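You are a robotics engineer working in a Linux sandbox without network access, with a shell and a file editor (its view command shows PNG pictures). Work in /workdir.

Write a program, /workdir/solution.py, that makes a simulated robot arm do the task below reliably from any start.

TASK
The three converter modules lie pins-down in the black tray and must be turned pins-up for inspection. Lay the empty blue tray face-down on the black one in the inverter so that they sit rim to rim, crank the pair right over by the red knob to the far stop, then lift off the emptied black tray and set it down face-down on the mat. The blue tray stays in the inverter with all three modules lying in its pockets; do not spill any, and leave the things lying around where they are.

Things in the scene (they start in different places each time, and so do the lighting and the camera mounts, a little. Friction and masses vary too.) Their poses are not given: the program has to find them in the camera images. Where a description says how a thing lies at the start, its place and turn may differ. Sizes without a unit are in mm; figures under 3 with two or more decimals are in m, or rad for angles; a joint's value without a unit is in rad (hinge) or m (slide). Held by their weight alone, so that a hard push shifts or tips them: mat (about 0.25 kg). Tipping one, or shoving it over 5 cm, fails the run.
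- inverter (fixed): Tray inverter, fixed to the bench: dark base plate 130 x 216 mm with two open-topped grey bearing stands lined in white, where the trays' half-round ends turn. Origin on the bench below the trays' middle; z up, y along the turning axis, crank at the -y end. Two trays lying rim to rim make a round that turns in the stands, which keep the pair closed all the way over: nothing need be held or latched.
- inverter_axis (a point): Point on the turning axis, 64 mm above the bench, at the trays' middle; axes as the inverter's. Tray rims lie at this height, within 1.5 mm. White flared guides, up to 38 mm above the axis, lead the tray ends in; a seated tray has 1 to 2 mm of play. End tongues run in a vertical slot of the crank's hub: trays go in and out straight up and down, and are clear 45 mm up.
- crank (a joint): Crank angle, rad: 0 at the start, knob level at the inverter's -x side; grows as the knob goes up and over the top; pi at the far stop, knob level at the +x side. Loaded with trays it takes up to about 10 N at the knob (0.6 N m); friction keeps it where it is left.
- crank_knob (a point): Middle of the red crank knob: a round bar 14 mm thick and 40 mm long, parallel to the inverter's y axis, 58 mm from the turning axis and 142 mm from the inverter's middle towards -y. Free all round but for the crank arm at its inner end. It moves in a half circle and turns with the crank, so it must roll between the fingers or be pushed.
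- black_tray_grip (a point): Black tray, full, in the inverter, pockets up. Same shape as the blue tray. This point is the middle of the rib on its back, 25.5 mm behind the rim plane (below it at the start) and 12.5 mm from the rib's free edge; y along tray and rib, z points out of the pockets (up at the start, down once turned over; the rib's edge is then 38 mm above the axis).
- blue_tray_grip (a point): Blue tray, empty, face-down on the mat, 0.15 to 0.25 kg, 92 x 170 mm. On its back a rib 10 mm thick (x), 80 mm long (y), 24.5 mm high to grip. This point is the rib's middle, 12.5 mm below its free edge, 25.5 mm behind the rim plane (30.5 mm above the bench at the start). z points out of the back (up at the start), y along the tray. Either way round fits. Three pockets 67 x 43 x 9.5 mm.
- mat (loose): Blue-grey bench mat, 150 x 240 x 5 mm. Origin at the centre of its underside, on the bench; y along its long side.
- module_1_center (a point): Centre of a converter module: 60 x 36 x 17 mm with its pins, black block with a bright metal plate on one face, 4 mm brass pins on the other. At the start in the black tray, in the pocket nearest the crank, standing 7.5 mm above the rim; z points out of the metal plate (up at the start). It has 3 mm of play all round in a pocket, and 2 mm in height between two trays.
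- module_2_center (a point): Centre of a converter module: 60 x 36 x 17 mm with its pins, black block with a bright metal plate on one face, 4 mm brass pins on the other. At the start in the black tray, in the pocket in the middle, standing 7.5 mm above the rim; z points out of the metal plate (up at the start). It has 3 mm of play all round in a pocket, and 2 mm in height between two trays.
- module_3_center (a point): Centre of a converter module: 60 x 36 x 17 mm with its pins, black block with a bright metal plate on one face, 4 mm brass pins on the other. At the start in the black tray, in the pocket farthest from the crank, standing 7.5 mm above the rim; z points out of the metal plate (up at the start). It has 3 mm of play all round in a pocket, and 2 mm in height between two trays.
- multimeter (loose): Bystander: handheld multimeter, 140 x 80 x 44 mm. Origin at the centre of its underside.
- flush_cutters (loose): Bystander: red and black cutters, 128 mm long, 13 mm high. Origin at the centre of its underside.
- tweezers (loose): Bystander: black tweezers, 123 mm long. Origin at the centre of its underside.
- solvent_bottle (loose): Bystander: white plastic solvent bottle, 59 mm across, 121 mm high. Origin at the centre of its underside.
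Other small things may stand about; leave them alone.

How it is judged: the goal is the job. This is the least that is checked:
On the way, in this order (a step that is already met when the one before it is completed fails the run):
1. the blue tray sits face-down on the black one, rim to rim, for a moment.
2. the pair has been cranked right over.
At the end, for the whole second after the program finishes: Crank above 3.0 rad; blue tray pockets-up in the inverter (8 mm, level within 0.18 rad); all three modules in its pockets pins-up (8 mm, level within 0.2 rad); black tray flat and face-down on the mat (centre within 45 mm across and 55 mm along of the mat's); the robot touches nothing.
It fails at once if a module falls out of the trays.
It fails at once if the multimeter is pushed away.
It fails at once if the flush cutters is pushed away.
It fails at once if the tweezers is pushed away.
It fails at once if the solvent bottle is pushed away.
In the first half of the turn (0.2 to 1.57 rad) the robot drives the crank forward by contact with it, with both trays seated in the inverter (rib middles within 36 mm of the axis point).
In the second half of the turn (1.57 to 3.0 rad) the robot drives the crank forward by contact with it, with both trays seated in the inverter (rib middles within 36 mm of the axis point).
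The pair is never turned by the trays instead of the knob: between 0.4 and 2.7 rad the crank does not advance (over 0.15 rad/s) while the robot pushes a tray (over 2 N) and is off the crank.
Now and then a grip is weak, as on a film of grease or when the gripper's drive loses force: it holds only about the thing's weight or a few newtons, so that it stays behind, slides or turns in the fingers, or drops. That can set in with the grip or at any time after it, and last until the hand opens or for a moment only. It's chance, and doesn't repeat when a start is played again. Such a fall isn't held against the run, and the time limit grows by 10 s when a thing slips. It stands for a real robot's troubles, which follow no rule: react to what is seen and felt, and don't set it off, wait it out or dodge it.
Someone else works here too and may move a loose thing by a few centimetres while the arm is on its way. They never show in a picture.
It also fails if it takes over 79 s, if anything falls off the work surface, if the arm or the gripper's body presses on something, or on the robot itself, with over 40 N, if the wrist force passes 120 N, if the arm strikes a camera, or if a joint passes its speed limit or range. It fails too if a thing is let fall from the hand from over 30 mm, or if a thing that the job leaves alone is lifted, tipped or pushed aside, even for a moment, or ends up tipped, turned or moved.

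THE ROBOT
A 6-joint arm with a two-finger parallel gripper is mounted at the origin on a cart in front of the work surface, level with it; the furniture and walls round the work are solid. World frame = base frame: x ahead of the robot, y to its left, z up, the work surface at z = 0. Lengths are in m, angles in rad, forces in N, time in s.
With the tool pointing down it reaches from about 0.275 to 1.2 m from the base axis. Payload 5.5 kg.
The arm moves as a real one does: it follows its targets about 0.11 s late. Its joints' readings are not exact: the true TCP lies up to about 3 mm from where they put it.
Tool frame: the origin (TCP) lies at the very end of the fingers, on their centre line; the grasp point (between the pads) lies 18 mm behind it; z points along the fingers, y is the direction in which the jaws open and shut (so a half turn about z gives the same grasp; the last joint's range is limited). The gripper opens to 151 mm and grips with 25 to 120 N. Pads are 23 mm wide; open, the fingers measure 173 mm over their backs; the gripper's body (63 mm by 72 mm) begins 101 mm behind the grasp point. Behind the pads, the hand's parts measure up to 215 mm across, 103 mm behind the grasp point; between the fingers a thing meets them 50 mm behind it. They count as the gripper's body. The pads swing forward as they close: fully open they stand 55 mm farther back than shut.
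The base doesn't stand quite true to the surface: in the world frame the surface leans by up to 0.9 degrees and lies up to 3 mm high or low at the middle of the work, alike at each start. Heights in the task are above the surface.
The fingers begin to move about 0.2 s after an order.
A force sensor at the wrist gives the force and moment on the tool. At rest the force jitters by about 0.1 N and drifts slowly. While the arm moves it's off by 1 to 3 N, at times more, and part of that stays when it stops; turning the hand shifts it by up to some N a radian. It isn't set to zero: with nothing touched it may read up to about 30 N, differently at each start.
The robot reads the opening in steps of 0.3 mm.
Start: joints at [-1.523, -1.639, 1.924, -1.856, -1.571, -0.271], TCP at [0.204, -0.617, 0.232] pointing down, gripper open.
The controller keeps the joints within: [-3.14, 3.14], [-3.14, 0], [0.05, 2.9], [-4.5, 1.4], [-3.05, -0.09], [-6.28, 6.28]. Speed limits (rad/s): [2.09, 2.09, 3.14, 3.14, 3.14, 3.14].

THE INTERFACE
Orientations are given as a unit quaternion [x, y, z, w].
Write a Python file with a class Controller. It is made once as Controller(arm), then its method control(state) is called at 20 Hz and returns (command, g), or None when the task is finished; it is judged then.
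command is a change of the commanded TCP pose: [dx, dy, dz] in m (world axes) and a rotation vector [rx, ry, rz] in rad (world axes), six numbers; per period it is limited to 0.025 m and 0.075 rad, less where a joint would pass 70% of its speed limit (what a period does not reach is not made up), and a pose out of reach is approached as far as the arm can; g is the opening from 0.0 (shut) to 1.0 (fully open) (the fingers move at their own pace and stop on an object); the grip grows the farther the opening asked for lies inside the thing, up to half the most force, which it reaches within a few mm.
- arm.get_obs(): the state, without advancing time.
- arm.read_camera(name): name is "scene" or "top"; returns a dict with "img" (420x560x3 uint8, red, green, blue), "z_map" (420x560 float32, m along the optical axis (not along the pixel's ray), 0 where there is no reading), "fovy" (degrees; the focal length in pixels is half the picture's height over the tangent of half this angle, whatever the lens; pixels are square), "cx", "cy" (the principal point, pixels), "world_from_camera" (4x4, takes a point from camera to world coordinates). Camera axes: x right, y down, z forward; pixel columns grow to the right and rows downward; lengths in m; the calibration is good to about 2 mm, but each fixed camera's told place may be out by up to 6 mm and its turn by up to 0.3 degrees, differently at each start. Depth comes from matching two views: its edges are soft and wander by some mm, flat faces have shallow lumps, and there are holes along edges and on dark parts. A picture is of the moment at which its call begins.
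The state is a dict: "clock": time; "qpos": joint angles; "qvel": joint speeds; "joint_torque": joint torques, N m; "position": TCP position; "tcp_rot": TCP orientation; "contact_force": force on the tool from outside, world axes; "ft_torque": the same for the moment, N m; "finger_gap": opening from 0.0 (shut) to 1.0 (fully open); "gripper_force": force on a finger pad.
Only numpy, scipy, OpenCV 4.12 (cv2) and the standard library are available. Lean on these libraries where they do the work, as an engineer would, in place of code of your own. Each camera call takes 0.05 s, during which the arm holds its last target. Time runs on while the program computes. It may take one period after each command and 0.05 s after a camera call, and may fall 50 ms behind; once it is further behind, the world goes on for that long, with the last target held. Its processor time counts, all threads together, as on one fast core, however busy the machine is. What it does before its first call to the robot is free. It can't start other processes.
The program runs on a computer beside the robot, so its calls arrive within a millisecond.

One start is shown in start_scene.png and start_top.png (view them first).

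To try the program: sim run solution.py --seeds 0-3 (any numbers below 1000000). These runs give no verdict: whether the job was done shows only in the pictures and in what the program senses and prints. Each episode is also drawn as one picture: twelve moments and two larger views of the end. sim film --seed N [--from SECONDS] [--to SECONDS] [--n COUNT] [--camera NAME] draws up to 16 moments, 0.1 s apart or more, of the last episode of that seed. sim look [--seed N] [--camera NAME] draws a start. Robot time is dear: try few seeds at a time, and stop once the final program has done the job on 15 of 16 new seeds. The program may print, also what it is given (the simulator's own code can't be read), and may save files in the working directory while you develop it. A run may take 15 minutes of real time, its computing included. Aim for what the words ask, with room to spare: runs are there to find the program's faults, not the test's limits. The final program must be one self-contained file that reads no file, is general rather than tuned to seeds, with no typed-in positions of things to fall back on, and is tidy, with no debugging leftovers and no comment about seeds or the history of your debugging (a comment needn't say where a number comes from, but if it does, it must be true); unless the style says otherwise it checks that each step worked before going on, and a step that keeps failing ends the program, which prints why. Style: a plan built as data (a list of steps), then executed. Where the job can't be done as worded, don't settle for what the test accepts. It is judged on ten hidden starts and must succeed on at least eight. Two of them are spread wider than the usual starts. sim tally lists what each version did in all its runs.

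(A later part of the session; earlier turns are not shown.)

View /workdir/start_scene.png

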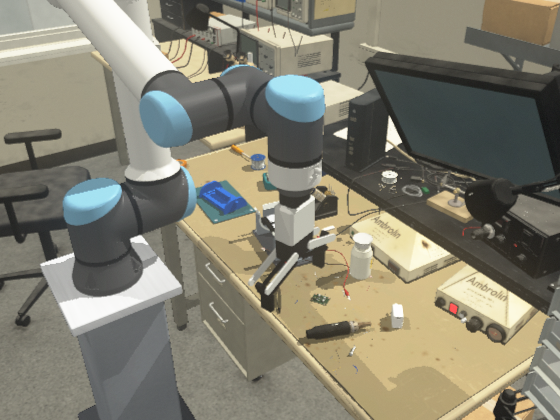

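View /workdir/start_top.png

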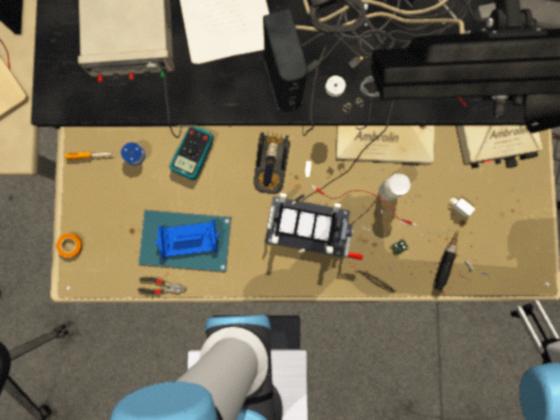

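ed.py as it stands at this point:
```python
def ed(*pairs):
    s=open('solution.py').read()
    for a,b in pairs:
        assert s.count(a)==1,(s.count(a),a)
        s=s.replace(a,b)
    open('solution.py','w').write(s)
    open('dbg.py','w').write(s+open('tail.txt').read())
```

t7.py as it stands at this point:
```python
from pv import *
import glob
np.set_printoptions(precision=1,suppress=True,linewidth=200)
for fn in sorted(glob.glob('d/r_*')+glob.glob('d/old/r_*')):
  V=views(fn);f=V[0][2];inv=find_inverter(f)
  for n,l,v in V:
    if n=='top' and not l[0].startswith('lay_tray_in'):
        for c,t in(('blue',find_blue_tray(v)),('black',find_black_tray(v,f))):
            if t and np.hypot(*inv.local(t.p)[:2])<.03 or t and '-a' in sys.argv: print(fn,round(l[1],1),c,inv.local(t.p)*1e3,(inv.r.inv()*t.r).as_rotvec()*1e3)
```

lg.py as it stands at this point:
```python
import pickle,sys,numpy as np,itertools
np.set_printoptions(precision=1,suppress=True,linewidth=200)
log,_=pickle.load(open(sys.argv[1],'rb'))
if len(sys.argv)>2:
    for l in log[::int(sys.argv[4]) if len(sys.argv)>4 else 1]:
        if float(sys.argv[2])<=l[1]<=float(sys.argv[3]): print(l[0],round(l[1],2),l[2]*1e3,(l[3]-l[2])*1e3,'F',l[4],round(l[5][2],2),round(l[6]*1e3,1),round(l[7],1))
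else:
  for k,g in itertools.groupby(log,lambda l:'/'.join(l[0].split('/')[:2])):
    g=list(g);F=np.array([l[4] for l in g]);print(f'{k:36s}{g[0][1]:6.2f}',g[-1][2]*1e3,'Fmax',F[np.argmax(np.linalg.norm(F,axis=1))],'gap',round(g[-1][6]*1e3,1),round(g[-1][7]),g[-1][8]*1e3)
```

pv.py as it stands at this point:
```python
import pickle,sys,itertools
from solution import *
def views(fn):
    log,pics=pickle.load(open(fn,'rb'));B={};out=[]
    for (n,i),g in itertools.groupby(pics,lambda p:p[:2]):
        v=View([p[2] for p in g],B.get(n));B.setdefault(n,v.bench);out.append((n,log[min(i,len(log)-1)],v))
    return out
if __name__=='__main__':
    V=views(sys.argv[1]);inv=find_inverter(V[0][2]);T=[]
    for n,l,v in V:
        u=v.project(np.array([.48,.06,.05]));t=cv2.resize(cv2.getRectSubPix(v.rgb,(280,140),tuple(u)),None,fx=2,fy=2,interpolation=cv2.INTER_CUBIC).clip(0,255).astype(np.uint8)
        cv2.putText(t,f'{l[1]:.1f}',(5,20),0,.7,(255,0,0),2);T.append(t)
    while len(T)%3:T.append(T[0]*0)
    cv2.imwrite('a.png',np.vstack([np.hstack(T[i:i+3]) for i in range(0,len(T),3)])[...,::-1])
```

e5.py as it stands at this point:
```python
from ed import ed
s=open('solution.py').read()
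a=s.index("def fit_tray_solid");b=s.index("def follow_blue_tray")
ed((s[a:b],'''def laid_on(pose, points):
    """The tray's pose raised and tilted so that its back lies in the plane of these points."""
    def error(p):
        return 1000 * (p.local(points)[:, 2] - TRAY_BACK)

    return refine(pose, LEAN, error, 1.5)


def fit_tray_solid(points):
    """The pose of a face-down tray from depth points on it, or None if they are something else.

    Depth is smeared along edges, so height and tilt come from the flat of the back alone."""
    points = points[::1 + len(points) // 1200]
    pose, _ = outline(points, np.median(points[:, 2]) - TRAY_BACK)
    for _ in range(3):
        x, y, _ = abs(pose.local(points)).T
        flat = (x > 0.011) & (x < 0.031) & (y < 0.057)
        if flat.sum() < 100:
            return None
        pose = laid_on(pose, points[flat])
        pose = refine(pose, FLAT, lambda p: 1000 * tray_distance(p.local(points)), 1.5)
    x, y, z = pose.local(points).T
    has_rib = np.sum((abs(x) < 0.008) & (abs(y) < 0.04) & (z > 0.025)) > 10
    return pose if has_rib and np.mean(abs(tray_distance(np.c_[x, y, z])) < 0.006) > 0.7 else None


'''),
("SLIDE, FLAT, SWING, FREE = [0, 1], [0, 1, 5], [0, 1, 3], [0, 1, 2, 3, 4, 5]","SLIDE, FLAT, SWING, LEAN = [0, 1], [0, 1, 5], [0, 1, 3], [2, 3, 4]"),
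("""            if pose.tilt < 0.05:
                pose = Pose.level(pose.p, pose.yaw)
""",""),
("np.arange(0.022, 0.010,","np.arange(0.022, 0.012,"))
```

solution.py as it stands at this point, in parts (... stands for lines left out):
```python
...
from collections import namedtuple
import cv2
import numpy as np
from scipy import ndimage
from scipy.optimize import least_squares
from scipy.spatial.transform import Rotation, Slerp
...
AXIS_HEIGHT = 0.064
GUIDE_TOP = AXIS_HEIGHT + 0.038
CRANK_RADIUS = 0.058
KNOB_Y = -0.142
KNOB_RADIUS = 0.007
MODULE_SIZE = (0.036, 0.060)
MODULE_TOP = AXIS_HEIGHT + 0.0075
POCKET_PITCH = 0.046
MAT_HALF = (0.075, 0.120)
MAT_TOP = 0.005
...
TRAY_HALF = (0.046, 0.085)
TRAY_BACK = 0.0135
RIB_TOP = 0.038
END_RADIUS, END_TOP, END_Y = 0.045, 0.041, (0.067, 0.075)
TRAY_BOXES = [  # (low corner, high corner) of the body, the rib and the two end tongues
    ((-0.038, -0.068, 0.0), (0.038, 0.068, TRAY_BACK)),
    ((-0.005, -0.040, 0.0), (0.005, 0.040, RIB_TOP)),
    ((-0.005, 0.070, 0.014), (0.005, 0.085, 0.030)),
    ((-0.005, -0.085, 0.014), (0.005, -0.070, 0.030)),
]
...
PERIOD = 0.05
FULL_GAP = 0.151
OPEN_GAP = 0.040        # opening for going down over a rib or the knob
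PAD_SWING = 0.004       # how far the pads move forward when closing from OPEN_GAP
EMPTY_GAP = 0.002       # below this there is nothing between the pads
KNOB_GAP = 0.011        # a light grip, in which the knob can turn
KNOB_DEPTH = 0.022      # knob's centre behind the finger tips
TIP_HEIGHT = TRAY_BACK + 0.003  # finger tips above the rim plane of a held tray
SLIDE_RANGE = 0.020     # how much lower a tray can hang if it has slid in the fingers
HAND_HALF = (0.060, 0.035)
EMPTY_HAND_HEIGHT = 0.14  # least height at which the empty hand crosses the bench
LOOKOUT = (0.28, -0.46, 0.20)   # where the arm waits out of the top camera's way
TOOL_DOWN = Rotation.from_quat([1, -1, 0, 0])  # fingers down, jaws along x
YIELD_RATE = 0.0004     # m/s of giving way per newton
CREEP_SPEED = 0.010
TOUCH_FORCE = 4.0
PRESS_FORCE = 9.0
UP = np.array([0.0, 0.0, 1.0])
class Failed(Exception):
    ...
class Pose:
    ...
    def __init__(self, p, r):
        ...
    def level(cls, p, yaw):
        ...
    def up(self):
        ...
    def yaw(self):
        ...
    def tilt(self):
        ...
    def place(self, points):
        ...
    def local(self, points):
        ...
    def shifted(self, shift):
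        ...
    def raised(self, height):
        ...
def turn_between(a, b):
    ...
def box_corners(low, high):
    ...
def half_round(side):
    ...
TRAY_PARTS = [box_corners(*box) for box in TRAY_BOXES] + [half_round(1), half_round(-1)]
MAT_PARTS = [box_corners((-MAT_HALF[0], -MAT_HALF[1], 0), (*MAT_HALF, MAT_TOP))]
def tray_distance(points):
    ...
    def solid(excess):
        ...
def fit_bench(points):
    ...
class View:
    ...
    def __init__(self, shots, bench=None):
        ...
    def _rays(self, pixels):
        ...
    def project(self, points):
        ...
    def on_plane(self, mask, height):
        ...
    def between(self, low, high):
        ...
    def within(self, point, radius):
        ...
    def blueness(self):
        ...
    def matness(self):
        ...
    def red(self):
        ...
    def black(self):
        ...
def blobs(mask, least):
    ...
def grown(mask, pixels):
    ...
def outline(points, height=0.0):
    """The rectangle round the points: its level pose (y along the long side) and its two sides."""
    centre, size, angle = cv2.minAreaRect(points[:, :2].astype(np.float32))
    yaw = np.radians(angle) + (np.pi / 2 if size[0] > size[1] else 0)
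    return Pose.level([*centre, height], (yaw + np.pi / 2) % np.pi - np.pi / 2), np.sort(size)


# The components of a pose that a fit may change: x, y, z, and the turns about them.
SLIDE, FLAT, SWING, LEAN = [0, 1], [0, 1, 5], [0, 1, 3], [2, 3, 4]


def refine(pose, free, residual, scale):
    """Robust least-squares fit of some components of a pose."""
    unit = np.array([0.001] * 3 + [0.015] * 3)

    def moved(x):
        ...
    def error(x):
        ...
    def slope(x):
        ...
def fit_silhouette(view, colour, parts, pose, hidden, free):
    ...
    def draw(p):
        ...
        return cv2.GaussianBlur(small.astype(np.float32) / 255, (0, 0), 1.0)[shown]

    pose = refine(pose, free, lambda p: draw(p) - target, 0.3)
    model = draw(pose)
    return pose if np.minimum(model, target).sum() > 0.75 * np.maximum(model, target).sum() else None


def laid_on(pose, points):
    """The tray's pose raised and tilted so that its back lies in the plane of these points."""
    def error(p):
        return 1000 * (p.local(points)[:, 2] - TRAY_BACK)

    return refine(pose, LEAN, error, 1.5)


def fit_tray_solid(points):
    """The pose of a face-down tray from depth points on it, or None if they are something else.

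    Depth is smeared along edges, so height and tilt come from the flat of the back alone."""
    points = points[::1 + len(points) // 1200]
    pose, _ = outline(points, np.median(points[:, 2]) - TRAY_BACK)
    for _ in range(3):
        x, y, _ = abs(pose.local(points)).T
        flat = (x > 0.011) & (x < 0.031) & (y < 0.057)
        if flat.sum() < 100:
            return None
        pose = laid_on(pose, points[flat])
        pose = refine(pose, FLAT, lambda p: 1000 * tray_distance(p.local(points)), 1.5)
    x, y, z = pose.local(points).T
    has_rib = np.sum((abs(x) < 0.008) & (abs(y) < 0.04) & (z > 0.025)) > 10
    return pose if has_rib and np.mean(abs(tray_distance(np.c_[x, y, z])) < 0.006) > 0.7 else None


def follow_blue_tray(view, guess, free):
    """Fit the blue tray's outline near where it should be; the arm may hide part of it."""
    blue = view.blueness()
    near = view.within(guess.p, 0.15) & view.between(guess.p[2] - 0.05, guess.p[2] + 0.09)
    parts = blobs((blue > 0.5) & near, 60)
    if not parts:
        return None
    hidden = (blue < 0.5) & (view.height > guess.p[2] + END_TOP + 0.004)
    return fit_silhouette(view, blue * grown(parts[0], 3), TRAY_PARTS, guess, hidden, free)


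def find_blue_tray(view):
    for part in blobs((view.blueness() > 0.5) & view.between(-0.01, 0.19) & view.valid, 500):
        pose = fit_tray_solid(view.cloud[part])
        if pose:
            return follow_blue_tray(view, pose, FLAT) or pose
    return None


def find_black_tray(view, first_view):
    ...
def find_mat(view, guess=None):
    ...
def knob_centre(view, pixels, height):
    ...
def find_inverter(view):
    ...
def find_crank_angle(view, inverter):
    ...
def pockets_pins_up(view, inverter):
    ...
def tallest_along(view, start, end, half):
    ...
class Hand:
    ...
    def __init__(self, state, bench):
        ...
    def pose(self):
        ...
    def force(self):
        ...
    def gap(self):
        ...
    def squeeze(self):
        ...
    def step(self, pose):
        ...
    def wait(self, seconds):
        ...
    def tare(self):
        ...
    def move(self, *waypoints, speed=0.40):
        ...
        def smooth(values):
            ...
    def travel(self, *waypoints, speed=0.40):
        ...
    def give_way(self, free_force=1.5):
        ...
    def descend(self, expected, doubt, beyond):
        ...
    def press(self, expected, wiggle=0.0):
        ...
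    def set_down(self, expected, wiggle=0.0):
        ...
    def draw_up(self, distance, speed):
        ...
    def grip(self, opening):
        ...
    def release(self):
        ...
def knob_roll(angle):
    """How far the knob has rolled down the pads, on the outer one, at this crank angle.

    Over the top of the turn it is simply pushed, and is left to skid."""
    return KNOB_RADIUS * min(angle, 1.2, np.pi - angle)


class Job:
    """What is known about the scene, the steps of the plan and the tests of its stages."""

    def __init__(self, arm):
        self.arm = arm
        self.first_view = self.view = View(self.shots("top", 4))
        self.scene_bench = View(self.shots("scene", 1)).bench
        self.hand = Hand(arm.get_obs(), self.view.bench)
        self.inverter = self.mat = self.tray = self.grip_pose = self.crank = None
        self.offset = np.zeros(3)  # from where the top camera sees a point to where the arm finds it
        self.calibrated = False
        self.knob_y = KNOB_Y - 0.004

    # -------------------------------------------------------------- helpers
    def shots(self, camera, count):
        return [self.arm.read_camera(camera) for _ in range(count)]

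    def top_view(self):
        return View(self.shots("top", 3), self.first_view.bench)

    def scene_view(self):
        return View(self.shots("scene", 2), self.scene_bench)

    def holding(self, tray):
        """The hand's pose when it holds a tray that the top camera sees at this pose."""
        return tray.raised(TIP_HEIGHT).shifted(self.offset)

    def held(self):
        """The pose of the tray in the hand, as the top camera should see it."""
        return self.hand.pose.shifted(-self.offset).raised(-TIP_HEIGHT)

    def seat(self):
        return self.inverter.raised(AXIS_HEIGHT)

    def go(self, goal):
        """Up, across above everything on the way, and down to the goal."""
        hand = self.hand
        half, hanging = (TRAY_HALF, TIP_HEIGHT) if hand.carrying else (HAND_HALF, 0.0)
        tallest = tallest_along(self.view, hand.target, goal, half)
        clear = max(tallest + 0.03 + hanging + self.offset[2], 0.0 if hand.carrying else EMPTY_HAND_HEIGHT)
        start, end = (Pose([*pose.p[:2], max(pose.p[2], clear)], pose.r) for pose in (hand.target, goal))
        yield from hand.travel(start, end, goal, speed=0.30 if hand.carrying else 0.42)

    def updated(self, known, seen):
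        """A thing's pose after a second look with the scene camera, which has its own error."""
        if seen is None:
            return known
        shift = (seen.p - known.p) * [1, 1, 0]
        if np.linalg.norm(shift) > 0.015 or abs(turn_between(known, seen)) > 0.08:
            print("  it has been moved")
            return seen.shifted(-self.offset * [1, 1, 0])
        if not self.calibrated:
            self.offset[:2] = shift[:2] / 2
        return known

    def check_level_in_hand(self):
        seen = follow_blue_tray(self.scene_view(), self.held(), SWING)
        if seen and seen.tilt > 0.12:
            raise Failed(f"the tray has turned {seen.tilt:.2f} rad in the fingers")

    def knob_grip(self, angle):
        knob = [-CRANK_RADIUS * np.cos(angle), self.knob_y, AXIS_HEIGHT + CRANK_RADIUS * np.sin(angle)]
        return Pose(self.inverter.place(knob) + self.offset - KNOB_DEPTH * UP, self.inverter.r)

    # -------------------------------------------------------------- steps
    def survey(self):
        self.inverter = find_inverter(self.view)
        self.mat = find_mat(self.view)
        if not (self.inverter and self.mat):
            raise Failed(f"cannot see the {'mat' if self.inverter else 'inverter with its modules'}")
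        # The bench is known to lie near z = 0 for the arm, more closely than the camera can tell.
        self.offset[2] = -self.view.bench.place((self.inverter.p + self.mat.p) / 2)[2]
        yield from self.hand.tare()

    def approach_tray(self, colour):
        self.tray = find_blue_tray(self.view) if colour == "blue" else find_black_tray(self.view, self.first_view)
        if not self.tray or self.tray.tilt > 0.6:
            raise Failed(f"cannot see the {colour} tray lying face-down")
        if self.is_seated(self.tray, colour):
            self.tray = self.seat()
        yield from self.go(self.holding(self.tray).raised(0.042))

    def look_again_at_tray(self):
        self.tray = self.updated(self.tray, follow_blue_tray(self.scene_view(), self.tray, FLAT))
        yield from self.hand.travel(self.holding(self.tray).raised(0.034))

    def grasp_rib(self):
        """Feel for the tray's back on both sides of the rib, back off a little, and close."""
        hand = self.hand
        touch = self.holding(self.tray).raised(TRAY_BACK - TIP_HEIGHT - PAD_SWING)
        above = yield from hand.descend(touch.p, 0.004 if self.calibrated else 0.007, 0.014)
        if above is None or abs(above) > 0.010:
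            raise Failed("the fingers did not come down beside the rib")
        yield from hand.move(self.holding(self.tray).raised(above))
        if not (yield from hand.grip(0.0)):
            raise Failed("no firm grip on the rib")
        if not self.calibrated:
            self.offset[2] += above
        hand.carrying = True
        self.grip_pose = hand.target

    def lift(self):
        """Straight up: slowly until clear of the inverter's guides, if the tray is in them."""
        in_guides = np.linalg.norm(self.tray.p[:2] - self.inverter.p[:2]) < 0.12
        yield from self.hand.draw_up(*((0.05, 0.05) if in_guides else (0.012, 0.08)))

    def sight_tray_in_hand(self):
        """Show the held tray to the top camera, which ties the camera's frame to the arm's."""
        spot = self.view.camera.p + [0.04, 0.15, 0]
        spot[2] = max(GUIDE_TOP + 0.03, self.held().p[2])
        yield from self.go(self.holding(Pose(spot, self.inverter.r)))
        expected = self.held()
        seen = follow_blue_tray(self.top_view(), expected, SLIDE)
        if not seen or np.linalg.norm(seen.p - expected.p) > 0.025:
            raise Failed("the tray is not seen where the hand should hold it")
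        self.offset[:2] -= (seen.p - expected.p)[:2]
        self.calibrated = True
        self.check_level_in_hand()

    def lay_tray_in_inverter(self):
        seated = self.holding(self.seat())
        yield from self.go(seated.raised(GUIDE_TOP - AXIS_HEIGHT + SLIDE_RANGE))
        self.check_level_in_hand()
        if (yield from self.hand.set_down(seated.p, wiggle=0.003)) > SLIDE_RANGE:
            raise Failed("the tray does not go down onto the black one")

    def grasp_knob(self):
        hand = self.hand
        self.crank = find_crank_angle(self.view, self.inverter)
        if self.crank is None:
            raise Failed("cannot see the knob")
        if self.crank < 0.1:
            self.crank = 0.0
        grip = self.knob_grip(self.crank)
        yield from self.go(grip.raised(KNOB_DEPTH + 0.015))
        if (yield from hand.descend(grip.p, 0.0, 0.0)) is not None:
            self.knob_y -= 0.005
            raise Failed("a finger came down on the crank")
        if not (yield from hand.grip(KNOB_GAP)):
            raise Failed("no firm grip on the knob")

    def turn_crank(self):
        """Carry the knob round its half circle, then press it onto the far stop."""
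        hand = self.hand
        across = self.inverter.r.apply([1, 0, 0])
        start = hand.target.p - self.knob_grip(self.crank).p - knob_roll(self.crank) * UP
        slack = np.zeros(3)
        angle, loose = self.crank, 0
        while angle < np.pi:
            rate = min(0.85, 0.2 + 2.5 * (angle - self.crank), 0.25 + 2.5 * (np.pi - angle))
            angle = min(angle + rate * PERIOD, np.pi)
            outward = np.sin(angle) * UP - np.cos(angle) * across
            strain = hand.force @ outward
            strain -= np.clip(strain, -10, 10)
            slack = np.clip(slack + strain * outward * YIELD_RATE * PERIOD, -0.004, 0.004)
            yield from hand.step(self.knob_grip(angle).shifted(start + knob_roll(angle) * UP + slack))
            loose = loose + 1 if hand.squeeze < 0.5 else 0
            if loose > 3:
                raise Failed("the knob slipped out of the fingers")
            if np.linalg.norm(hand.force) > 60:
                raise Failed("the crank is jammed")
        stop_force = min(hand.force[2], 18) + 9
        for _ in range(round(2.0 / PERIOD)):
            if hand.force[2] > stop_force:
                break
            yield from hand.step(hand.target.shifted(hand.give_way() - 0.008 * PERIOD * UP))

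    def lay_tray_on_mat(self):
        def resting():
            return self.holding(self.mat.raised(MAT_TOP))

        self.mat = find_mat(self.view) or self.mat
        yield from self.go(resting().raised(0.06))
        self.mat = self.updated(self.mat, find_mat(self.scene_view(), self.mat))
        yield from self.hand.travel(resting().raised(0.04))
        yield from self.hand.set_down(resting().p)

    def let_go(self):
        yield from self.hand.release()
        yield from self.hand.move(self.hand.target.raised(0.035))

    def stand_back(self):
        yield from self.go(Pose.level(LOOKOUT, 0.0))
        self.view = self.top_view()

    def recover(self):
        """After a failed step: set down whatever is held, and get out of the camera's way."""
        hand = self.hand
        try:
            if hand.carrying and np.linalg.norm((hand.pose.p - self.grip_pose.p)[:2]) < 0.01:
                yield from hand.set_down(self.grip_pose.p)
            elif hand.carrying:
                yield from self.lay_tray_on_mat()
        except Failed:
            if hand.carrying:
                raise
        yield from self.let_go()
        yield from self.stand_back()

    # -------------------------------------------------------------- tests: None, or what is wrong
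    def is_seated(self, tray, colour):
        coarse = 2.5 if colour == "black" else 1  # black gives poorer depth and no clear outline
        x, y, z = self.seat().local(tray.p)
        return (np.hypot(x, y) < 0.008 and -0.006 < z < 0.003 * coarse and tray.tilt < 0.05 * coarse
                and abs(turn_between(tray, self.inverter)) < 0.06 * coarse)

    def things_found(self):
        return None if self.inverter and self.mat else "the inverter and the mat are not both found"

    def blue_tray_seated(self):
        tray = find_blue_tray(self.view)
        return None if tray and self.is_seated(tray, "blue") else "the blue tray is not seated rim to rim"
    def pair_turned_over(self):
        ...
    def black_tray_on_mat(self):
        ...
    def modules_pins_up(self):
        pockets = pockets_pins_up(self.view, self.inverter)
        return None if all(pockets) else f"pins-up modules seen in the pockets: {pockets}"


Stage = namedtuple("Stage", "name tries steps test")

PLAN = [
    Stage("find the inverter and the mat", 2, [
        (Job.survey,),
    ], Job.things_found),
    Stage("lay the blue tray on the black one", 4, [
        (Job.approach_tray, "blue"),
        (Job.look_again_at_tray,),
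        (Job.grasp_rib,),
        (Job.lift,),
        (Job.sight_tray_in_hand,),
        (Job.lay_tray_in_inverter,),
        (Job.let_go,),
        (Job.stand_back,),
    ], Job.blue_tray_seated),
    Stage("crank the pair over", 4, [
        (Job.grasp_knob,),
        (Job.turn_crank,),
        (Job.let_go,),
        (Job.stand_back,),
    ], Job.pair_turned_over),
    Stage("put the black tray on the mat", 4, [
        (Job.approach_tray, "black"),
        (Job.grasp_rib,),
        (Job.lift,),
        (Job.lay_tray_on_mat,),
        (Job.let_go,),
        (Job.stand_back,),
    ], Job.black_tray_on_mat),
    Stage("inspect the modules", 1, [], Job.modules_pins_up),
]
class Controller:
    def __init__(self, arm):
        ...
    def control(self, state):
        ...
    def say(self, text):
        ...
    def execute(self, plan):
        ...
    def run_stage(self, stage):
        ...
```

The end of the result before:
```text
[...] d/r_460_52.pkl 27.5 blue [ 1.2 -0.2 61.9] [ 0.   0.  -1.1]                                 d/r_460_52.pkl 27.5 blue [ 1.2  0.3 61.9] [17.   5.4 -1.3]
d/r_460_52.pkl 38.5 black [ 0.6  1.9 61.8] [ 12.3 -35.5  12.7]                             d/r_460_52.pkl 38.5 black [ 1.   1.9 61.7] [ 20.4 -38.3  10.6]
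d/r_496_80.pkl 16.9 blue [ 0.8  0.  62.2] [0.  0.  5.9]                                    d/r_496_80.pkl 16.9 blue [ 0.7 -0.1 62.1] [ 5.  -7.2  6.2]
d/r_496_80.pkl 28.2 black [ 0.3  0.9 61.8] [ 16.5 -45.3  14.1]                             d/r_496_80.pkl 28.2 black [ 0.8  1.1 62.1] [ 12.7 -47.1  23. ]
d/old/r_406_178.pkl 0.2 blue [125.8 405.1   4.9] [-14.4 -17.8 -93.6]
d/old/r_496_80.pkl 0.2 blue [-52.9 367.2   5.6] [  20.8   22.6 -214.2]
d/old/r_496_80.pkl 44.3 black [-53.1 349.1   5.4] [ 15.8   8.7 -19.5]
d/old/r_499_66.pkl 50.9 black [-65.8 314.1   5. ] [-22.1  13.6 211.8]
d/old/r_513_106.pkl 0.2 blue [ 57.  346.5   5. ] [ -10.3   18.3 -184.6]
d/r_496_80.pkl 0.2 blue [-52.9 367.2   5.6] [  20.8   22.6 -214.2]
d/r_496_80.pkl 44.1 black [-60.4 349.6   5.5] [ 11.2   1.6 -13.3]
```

```bash
cd /workdir; cat > e6.py <<'E'
from ed import ed
s=open('solution.py').read()
a=s.index("def laid_on");b=s.index("def follow_blue_tray")
c=s.index("    def is_seated");d=s.index("    def things_found")
ed((s[a:b],'''def fit_tray_solid(points):
    """The pose of a face-down tray from depth points on it, or None if they are something else."""
    points = points[::1 + len(points) // 900]
    pose, _ = outline(points, np.median(points[:, 2]) - TRAY_BACK)
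    on_tray = np.ones(len(points), bool)
    for band in (0.006, 0.003, 0.006):
        pose = refine(pose, FREE, lambda p: 1000 * tray_distance(p.local(points[on_tray])), 1.5)
        local = pose.local(points)
        on_tray = abs(tray_distance(local)) < band
        if on_tray.mean() < 0.3:
            return None
    has_rib = np.sum((abs(local[:, 0]) < 0.008) & (abs(local[:, 1]) < 0.04) & (local[:, 2] > 0.025)) > 10
    return pose if on_tray.mean() > 0.7 and has_rib else None


'''),
("SLIDE, FLAT, SWING, LEAN = [0, 1], [0, 1, 5], [0, 1, 3], [2, 3, 4]","SLIDE, FLAT, SWING, FREE = [0, 1], [0, 1, 5], [0, 1, 3], [0, 1, 2, 3, 4, 5]"),
("""        if pose:
            return follow_blue_tray""","""        if pose:
            if pose.tilt < 0.05:
                pose = Pose.level(pose.p, pose.yaw)
            return follow_blue_tray"""),
(s[c:d],'''    def is_seated(self, tray, colour):
        """Does the tray's rim lie on the axis?  The pair may be rolled a little about it."""
        x, y, z = self.seat().local(tray.p)
        pitch, roll, yaw = abs((self.inverter.r.inv() * tray.r).as_rotvec())
        highest, skew = (0.002, 0.05) if colour == "blue" else (0.005, 0.10)  # black is seen less well
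        return np.hypot(x, y) < 0.009 and -0.006 < z < highest and max(pitch, yaw) < skew and roll < 0.25

'''))
E
python3 e6.py
python3 - <<'E'
s=open('tail.txt').read()
s=s.replace("_pk.dump((s.log,s.pics),open(fn,'wb'))","_pk.dump((s.log,_sq(s.pics)),open(fn,'wb'))").replace("_C=Controller","""def _sq(p):
    import itertools;o=[]
    for (n,i),g in itertools.groupby(p,lambda p:p[:2]):
        g=[x[2] for x in g];c=dict(g[0]);c['img']=np.mean([x['img'] for x in g],0).round().astype(np.uint8)
        c['z_map']=(sum(x['z_map'] for x in g)/np.maximum(sum((x['z_map']>0)*1 for x in g),1)).astype(np.float32);o.append((n,i,c))
    return o
_C=Controller""")
open('tail.txt','w').write(s)
from ed import ed; ed()
t=open('inj.txt').read().replace("if sc[0]=='aim' and j.calibrated: j.offset[:2]+=sc[1];","if sc[0]=='aim': _s=j.check_level_in_hand;_o=j.seat;j.seat=lambda:_o().shifted([*sc[1],0] if h.carrying else 0);")
open('inj.txt','w').write(t)
open('inj.py','w').write(open('dbg.py').read()+t%repr({512:('drop','lay_tray_in_inverter',.16),496:('aim',(-.006,.005))}))
E
OMP_NUM_THREADS=1 python3 t7.py | wc -l; wc -l before.txt; mv d/r_* d/old; sim run inj.py --seeds 1,6; python3 t7.py | grep "^d/r"; python3 lg.py d/r_496_80.pkl 11 18 3; python3 pv.py d/r_513*
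```

View /workdir/a.png

```text
22
22 before.txt
seed 1: ran (69.38 s, 0.48 s of it while the program computed)
  peaks (forces smoothed over 0.04 s; joint_speed as a share of its limit): {'wrist_N': 26.08, 'joint_speed': 0.52}
  printed:
      0.3 s  find the inverter and the mat: done
      7.4 s  sight_tray_in_hand: the tray slipped out of the fingers
     10.6 s  lay the blue tray on the black one: the blue tray is not seated rim to rim
    INJECT ('drop', 'lay_tray_in_inverter', 0.16) 19.7
     20.3 s  lay_tray_in_inverter: the tray slipped out of the fingers
     22.5 s  lay the blue tray on the black one: the blue tray is not seated rim to rim
      it has been moved
     40.7 s  lay the blue tray on the black one: done
     52.0 s  crank the pair over: done
     67.8 s  put the black tray on the mat: done
     67.8 s  inspect the modules: done
     67.8 s  the job is done
    d/r_513_106.pkl offset [ 0.0052 -0.0145  0.0049]
seed 6: ran (48.46 s, 0.26 s of it while the program computed)
  peaks (forces smoothed over 0.04 s; joint_speed as a share of its limit): {'wrist_N': 28.87, 'joint_speed': 0.57}
  printed:
    INJECT ('aim', (-0.006, 0.005))
      0.3 s  find the inverter and the mat: done
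     19.6 s  lay the blue tray on the black one: done
     30.8 s  crank the pair over: done
     46.9 s  put the black tray on the mat: done
     46.9 s  inspect the modules: done
     46.9 s  the job is done
    d/r_496_80.pkl offset [ 0.001   0.0031 -0.0012]
seed 1 drawn, picture: /workdir/pics/film_22_1.png
seed 6 drawn, picture: /workdir/pics/film_22_6.png
2 run
d/r_496_80.pkl 19.6 blue [-0.6  1.2 62. ] [0.  0.  5.4]
d/r_496_80.pkl 30.8 black [ 0.9  0.1 62. ] [  9.8 -41.3  19.1]
d/r_513_106.pkl 40.7 blue [ 0.1  0.3 62.3] [ 0.   0.  -3.5]
d/r_513_106.pkl 52.0 black [ 4.  -1.2 62.6] [-10.1 -55.5  22.5]
lay_tray_in_inverter/set_down/descend 11.05 [491.7 -72.8 130. ] [ 0.2 -0.1 -5. ] F [-0.3 -0.  -0. ] -0.16 5.6 61.1
lay_tray_in_inverter/set_down/descend 11.2 [491.6 -72.8 124.8] [ 0.2 -0.1 -4.9] F [ 0.8 -0.2 -0.1] -0.17 5.6 61.1
lay_tray_in_inverter/set_down/descend 11.35 [491.6 -72.8 119.5] [ 0.2 -0.1 -4.9] F [ 0.1  0.1 -0.1] -0.16 5.6 61.1
lay_tray_in_inverter/set_down/descend 11.5 [491.6 -72.8 114.3] [ 0.2 -0.1 -4.9] F [ 0.1 -0.1 -0.1] -0.16 5.6 61.1
lay_tray_in_inverter/set_down/descend 11.65 [491.6 -72.8 109. ] [ 0.2 -0.1 -5. ] F [ 0.2 -0.4 -0.2] -0.16 5.6 61.1
lay_tray_in_inverter/set_down/descend 11.8 [491.6 -72.8 103.8] [ 0.2 -0.1 -5. ] F [ 2.7 -0.1  1.4] -0.16 5.6 61.4
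lay_tray_in_inverter/set_down/press 11.95 [492.6 -72.9 101.5] [0.9 0.9 0.3] F [ 4.6 -1.5  1.4] -0.16 5.6 61.3
lay_tray_in_inverter/set_down/press 12.1 [493.4 -72.2 101.5] [ 1.4 -0.9 -1.2] F [-0.2  0.1 -0.1] -0.15 5.6 61.2
lay_tray_in_inverter/set_down/press 12.25 [494.5 -73.1 100.1] [-1.2 -1.1 -1.3] F [ 0.4 -0.   1.4] -0.15 5.6 61.4
lay_tray_in_inverter/set_down/press 12.4 [493.7 -74.2  99.4] [-3.1  0.4 -0.8] F [5.4 1.  7.2] -0.35 5.6 62.3
lay_tray_in_inverter/set_down/press 12.55 [492.7 -74.4 100. ] [-2.   1.9 -1.5] F [14.9 -2.6  6.5] -0.26 5.6 62.2
lay_tray_in_inverter/set_down/press 12.7 [493.  -73.4 100. ] [ 0.8  1.5 -1.7] F [ 9.3 -2.9  7.6] -0.23 5.6 62.5
lay_tray_in_inverter/set_down/press 12.85 [494.5 -72.4  99. ] [ 2.1 -0.2 -0.8] F [-0.2 -0.2  5.2] -0.3 5.6 62.3
lay_tray_in_inverter/set_down/press 13.0 [496.3 -72.7  98.1] [ 0.4 -1.3 -1. ] F [-0.  -0.  -0.2] -0.16 5.6 61.3
lay_tray_in_inverter/set_down/press 13.15 [496.3 -73.9  96.9] [-2.1 -0.7 -1.3] F [ 0.7  0.1 -0.4] -0.16 5.6 61.3
lay_tray_in_inverter/set_down/press 13.3 [495.2 -74.6  96.2] [-2.7  1.  -1.7] F [12.   0.3  3.1] -0.18 5.6 61.9
lay_tray_in_inverter/set_down/press 13.45 [494.9 -74.3  96. ] [-0.6  1.8 -1.8] F [15.4 -3.7  3.5] -0.12 5.6 61.9
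lay_tray_in_inverter/set_down/press 13.6 [495.8 -73.   94.9] [ 2.1  0.6 -2.2] F [ 5.8 -1.   0.4] -0.24 5.6 61.6
lay_tray_in_inverter/set_down/press 13.75 [497.6 -72.4  92.5] [ 2.  -1.1 -1.3] F [ 0.6  0.1 -0.1] -0.17 5.6 61.5
lay_tray_in_inverter/set_down/press 13.9 [499.1 -73.5  90.9] [-0.7 -1.3 -1.2] F [-1.6  0.1  0.2] -0.25 5.6 61.6
lay_tray_in_inverter/set_down/press 14.05 [498.  -74.6  89.5] [-2.4 -0.  -1.3] F [ 0.3 -0.2 -0.2] -0.16 5.6 61.6
lay_tray_in_inverter/set_down/press 14.2 [495.8 -74.5  88.2] [-1.3  1.2 -1.5] F [ 5.9 -0.6  1. ] -0.26 5.6 61.7
lay_tray_in_inverter/set_down/press 14.35 [495.7 -73.6  87.3] [ 1.1  1.2 -2.1] F [ 6.6 -1.3  1. ] -0.27 5.6 61.7
lay_tray_in_inverter/set_down/press 14.5 [497.1 -73.   85.4] [ 2.5 -0.1 -0.9] F [-2.7 -6.4  6.9] 0.02 5.6 62.8
lay_tray_in_inverter/set_down/press 14.65 [499.3 -73.8  84.9] [ 0.3 -1.  -0.2] F [-11.3  -1.   15.1] -0.25 5.6 64.0
lay_tray_in_inverter/set_down/press 14.8 [499.  -74.9  84.8] [-2.3 -0.6  0. ] F [-3.   0.1  7.1] -0.24 5.6 62.8
lay_tray_in_inverter/set_down/press 14.95 [496.8 -75.5  84.9] [-2.6  0.8 -0.4] F [ 0.6 -0.5  2.8] -0.15 5.6 62.1
lay_tray_in_inverter/set_down/press 15.1 [495.5 -75.   85.1] [-0.6  1.5 -1.8] F [10.1 -2.   1.4] -0.23 5.6 61.8
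lay_tray_in_inverter/set_down/press 15.25 [496.1 -74.   84.3] [ 1.8  0.9 -1.1] F [-0.3 -2.6 11.9] -0.21 5.6 63.6
lay_tray_in_inverter/set_down/press 15.4 [498.4 -74.1  84. ] [ 1.3 -0.4 -0.6] F [-2.2 -4.2  9.6] -0.07 5.6 63.2
lay_tray_in_inverter/set_down/press 15.55 [499.2 -74.9  83.5] [-0.8 -1.  -0.1] F [-7.5  1.   9.8] -0.28 5.6 63.3
lay_tray_in_inverter/set_down/press 15.7 [498.3 -75.9  83.6] [-2.9  0.  -0.7] F [0.6 0.1 0.5] -0.17 5.6 61.7
lay_tray_in_inverter/set_down/press 15.85 [496.1 -75.6  82.7] [ 0.4  0.7 -1.3] F [ 2.  -0.4 -0. ] -0.24 5.6 61.8
lay_tray_in_inverter/set_down/press 16.0 [496.4 -75.1  81.3] [ 0.2  0.2 -1.5] F [ 0.  -2.8  1.9] -0.13 5.6 62.1
lay_tray_in_inverter/set_down/press 16.15 [496.7 -75.3  80.2] [-0.1  0.2 -0.7] F [-0.9 -4.7  3.7] -0.09 5.6 62.3
lay_tray_in_inverter/set_down/press 16.3 [496.7 -75.5  79.8] [-0.2  0.2 -0.6] F [-0.6 -4.2  4.1] -0.09 5.6 62.4
lay_tray_in_inverter/set_down/press 16.45 [496.7 -75.7  79.5] [-0.2  0.2 -0.6] F [ 0.1 -4.1  3.1] -0.15 5.6 62.2
lay_tray_in_inverter/set_down/press 16.6 [496.7 -75.9  79.1] [-0.1  0.2 -0.6] F [ 0.2 -3.5  2.7] -0.15 5.6 62.2
lay_tray_in_inverter/set_down/press 16.75 [496.5 -76.   78.5] [ 0.   0.1 -1.1] F [ 0.9 -2.9 -0.4] -0.2 5.6 61.7
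lay_tray_in_inverter/set_down/press 16.9 [496.7 -76.1  77.6] [-0.3  0.2 -0.7] F [-4.2  2.4 15.9] -0.17 5.6 64.2
lay_tray_in_inverter/set_down/press 17.05 [496.9 -76.2  77.7] [-0.7  0.4 -0.4] F [-2.3  0.8 12. ] -0.16 5.6 63.6
let_go/release 17.2 [496.8 -76.2  77.8] [ 0.   0.  -0.1] F [-0.2 -0.2  4.2] -0.16 5.6 62.4
let_go/release 17.35 [496.8 -76.1  77.7] [0.1 0.  0. ] F [-0.   0.1  1.7] -0.16 11.8 0.0
let_go/move 17.5 [496.8 -76.1  77.7] [ 0.  -0.   3.7] F [0.3 0.3 2.1] -0.17 36.0 0.0
let_go/move 17.65 [496.3 -75.9  83.5] [ 0.5 -0.3 24.2] F [-0.4  0.  -1.2] -0.16 40.0 0.0
stand_back/go/travel/move 17.8 [497.1 -76.3 106.2] [-0.3  0.1  8.3] F [ 0.6 -0.2  4.4] -0.16 40.0 0.0
stand_back/go/travel/move 17.95 [496.9 -76.1 115.5] [-0.   0.  15.5] F [-0.1 -0.2  0.7] -0.16 40.0 0.0
```

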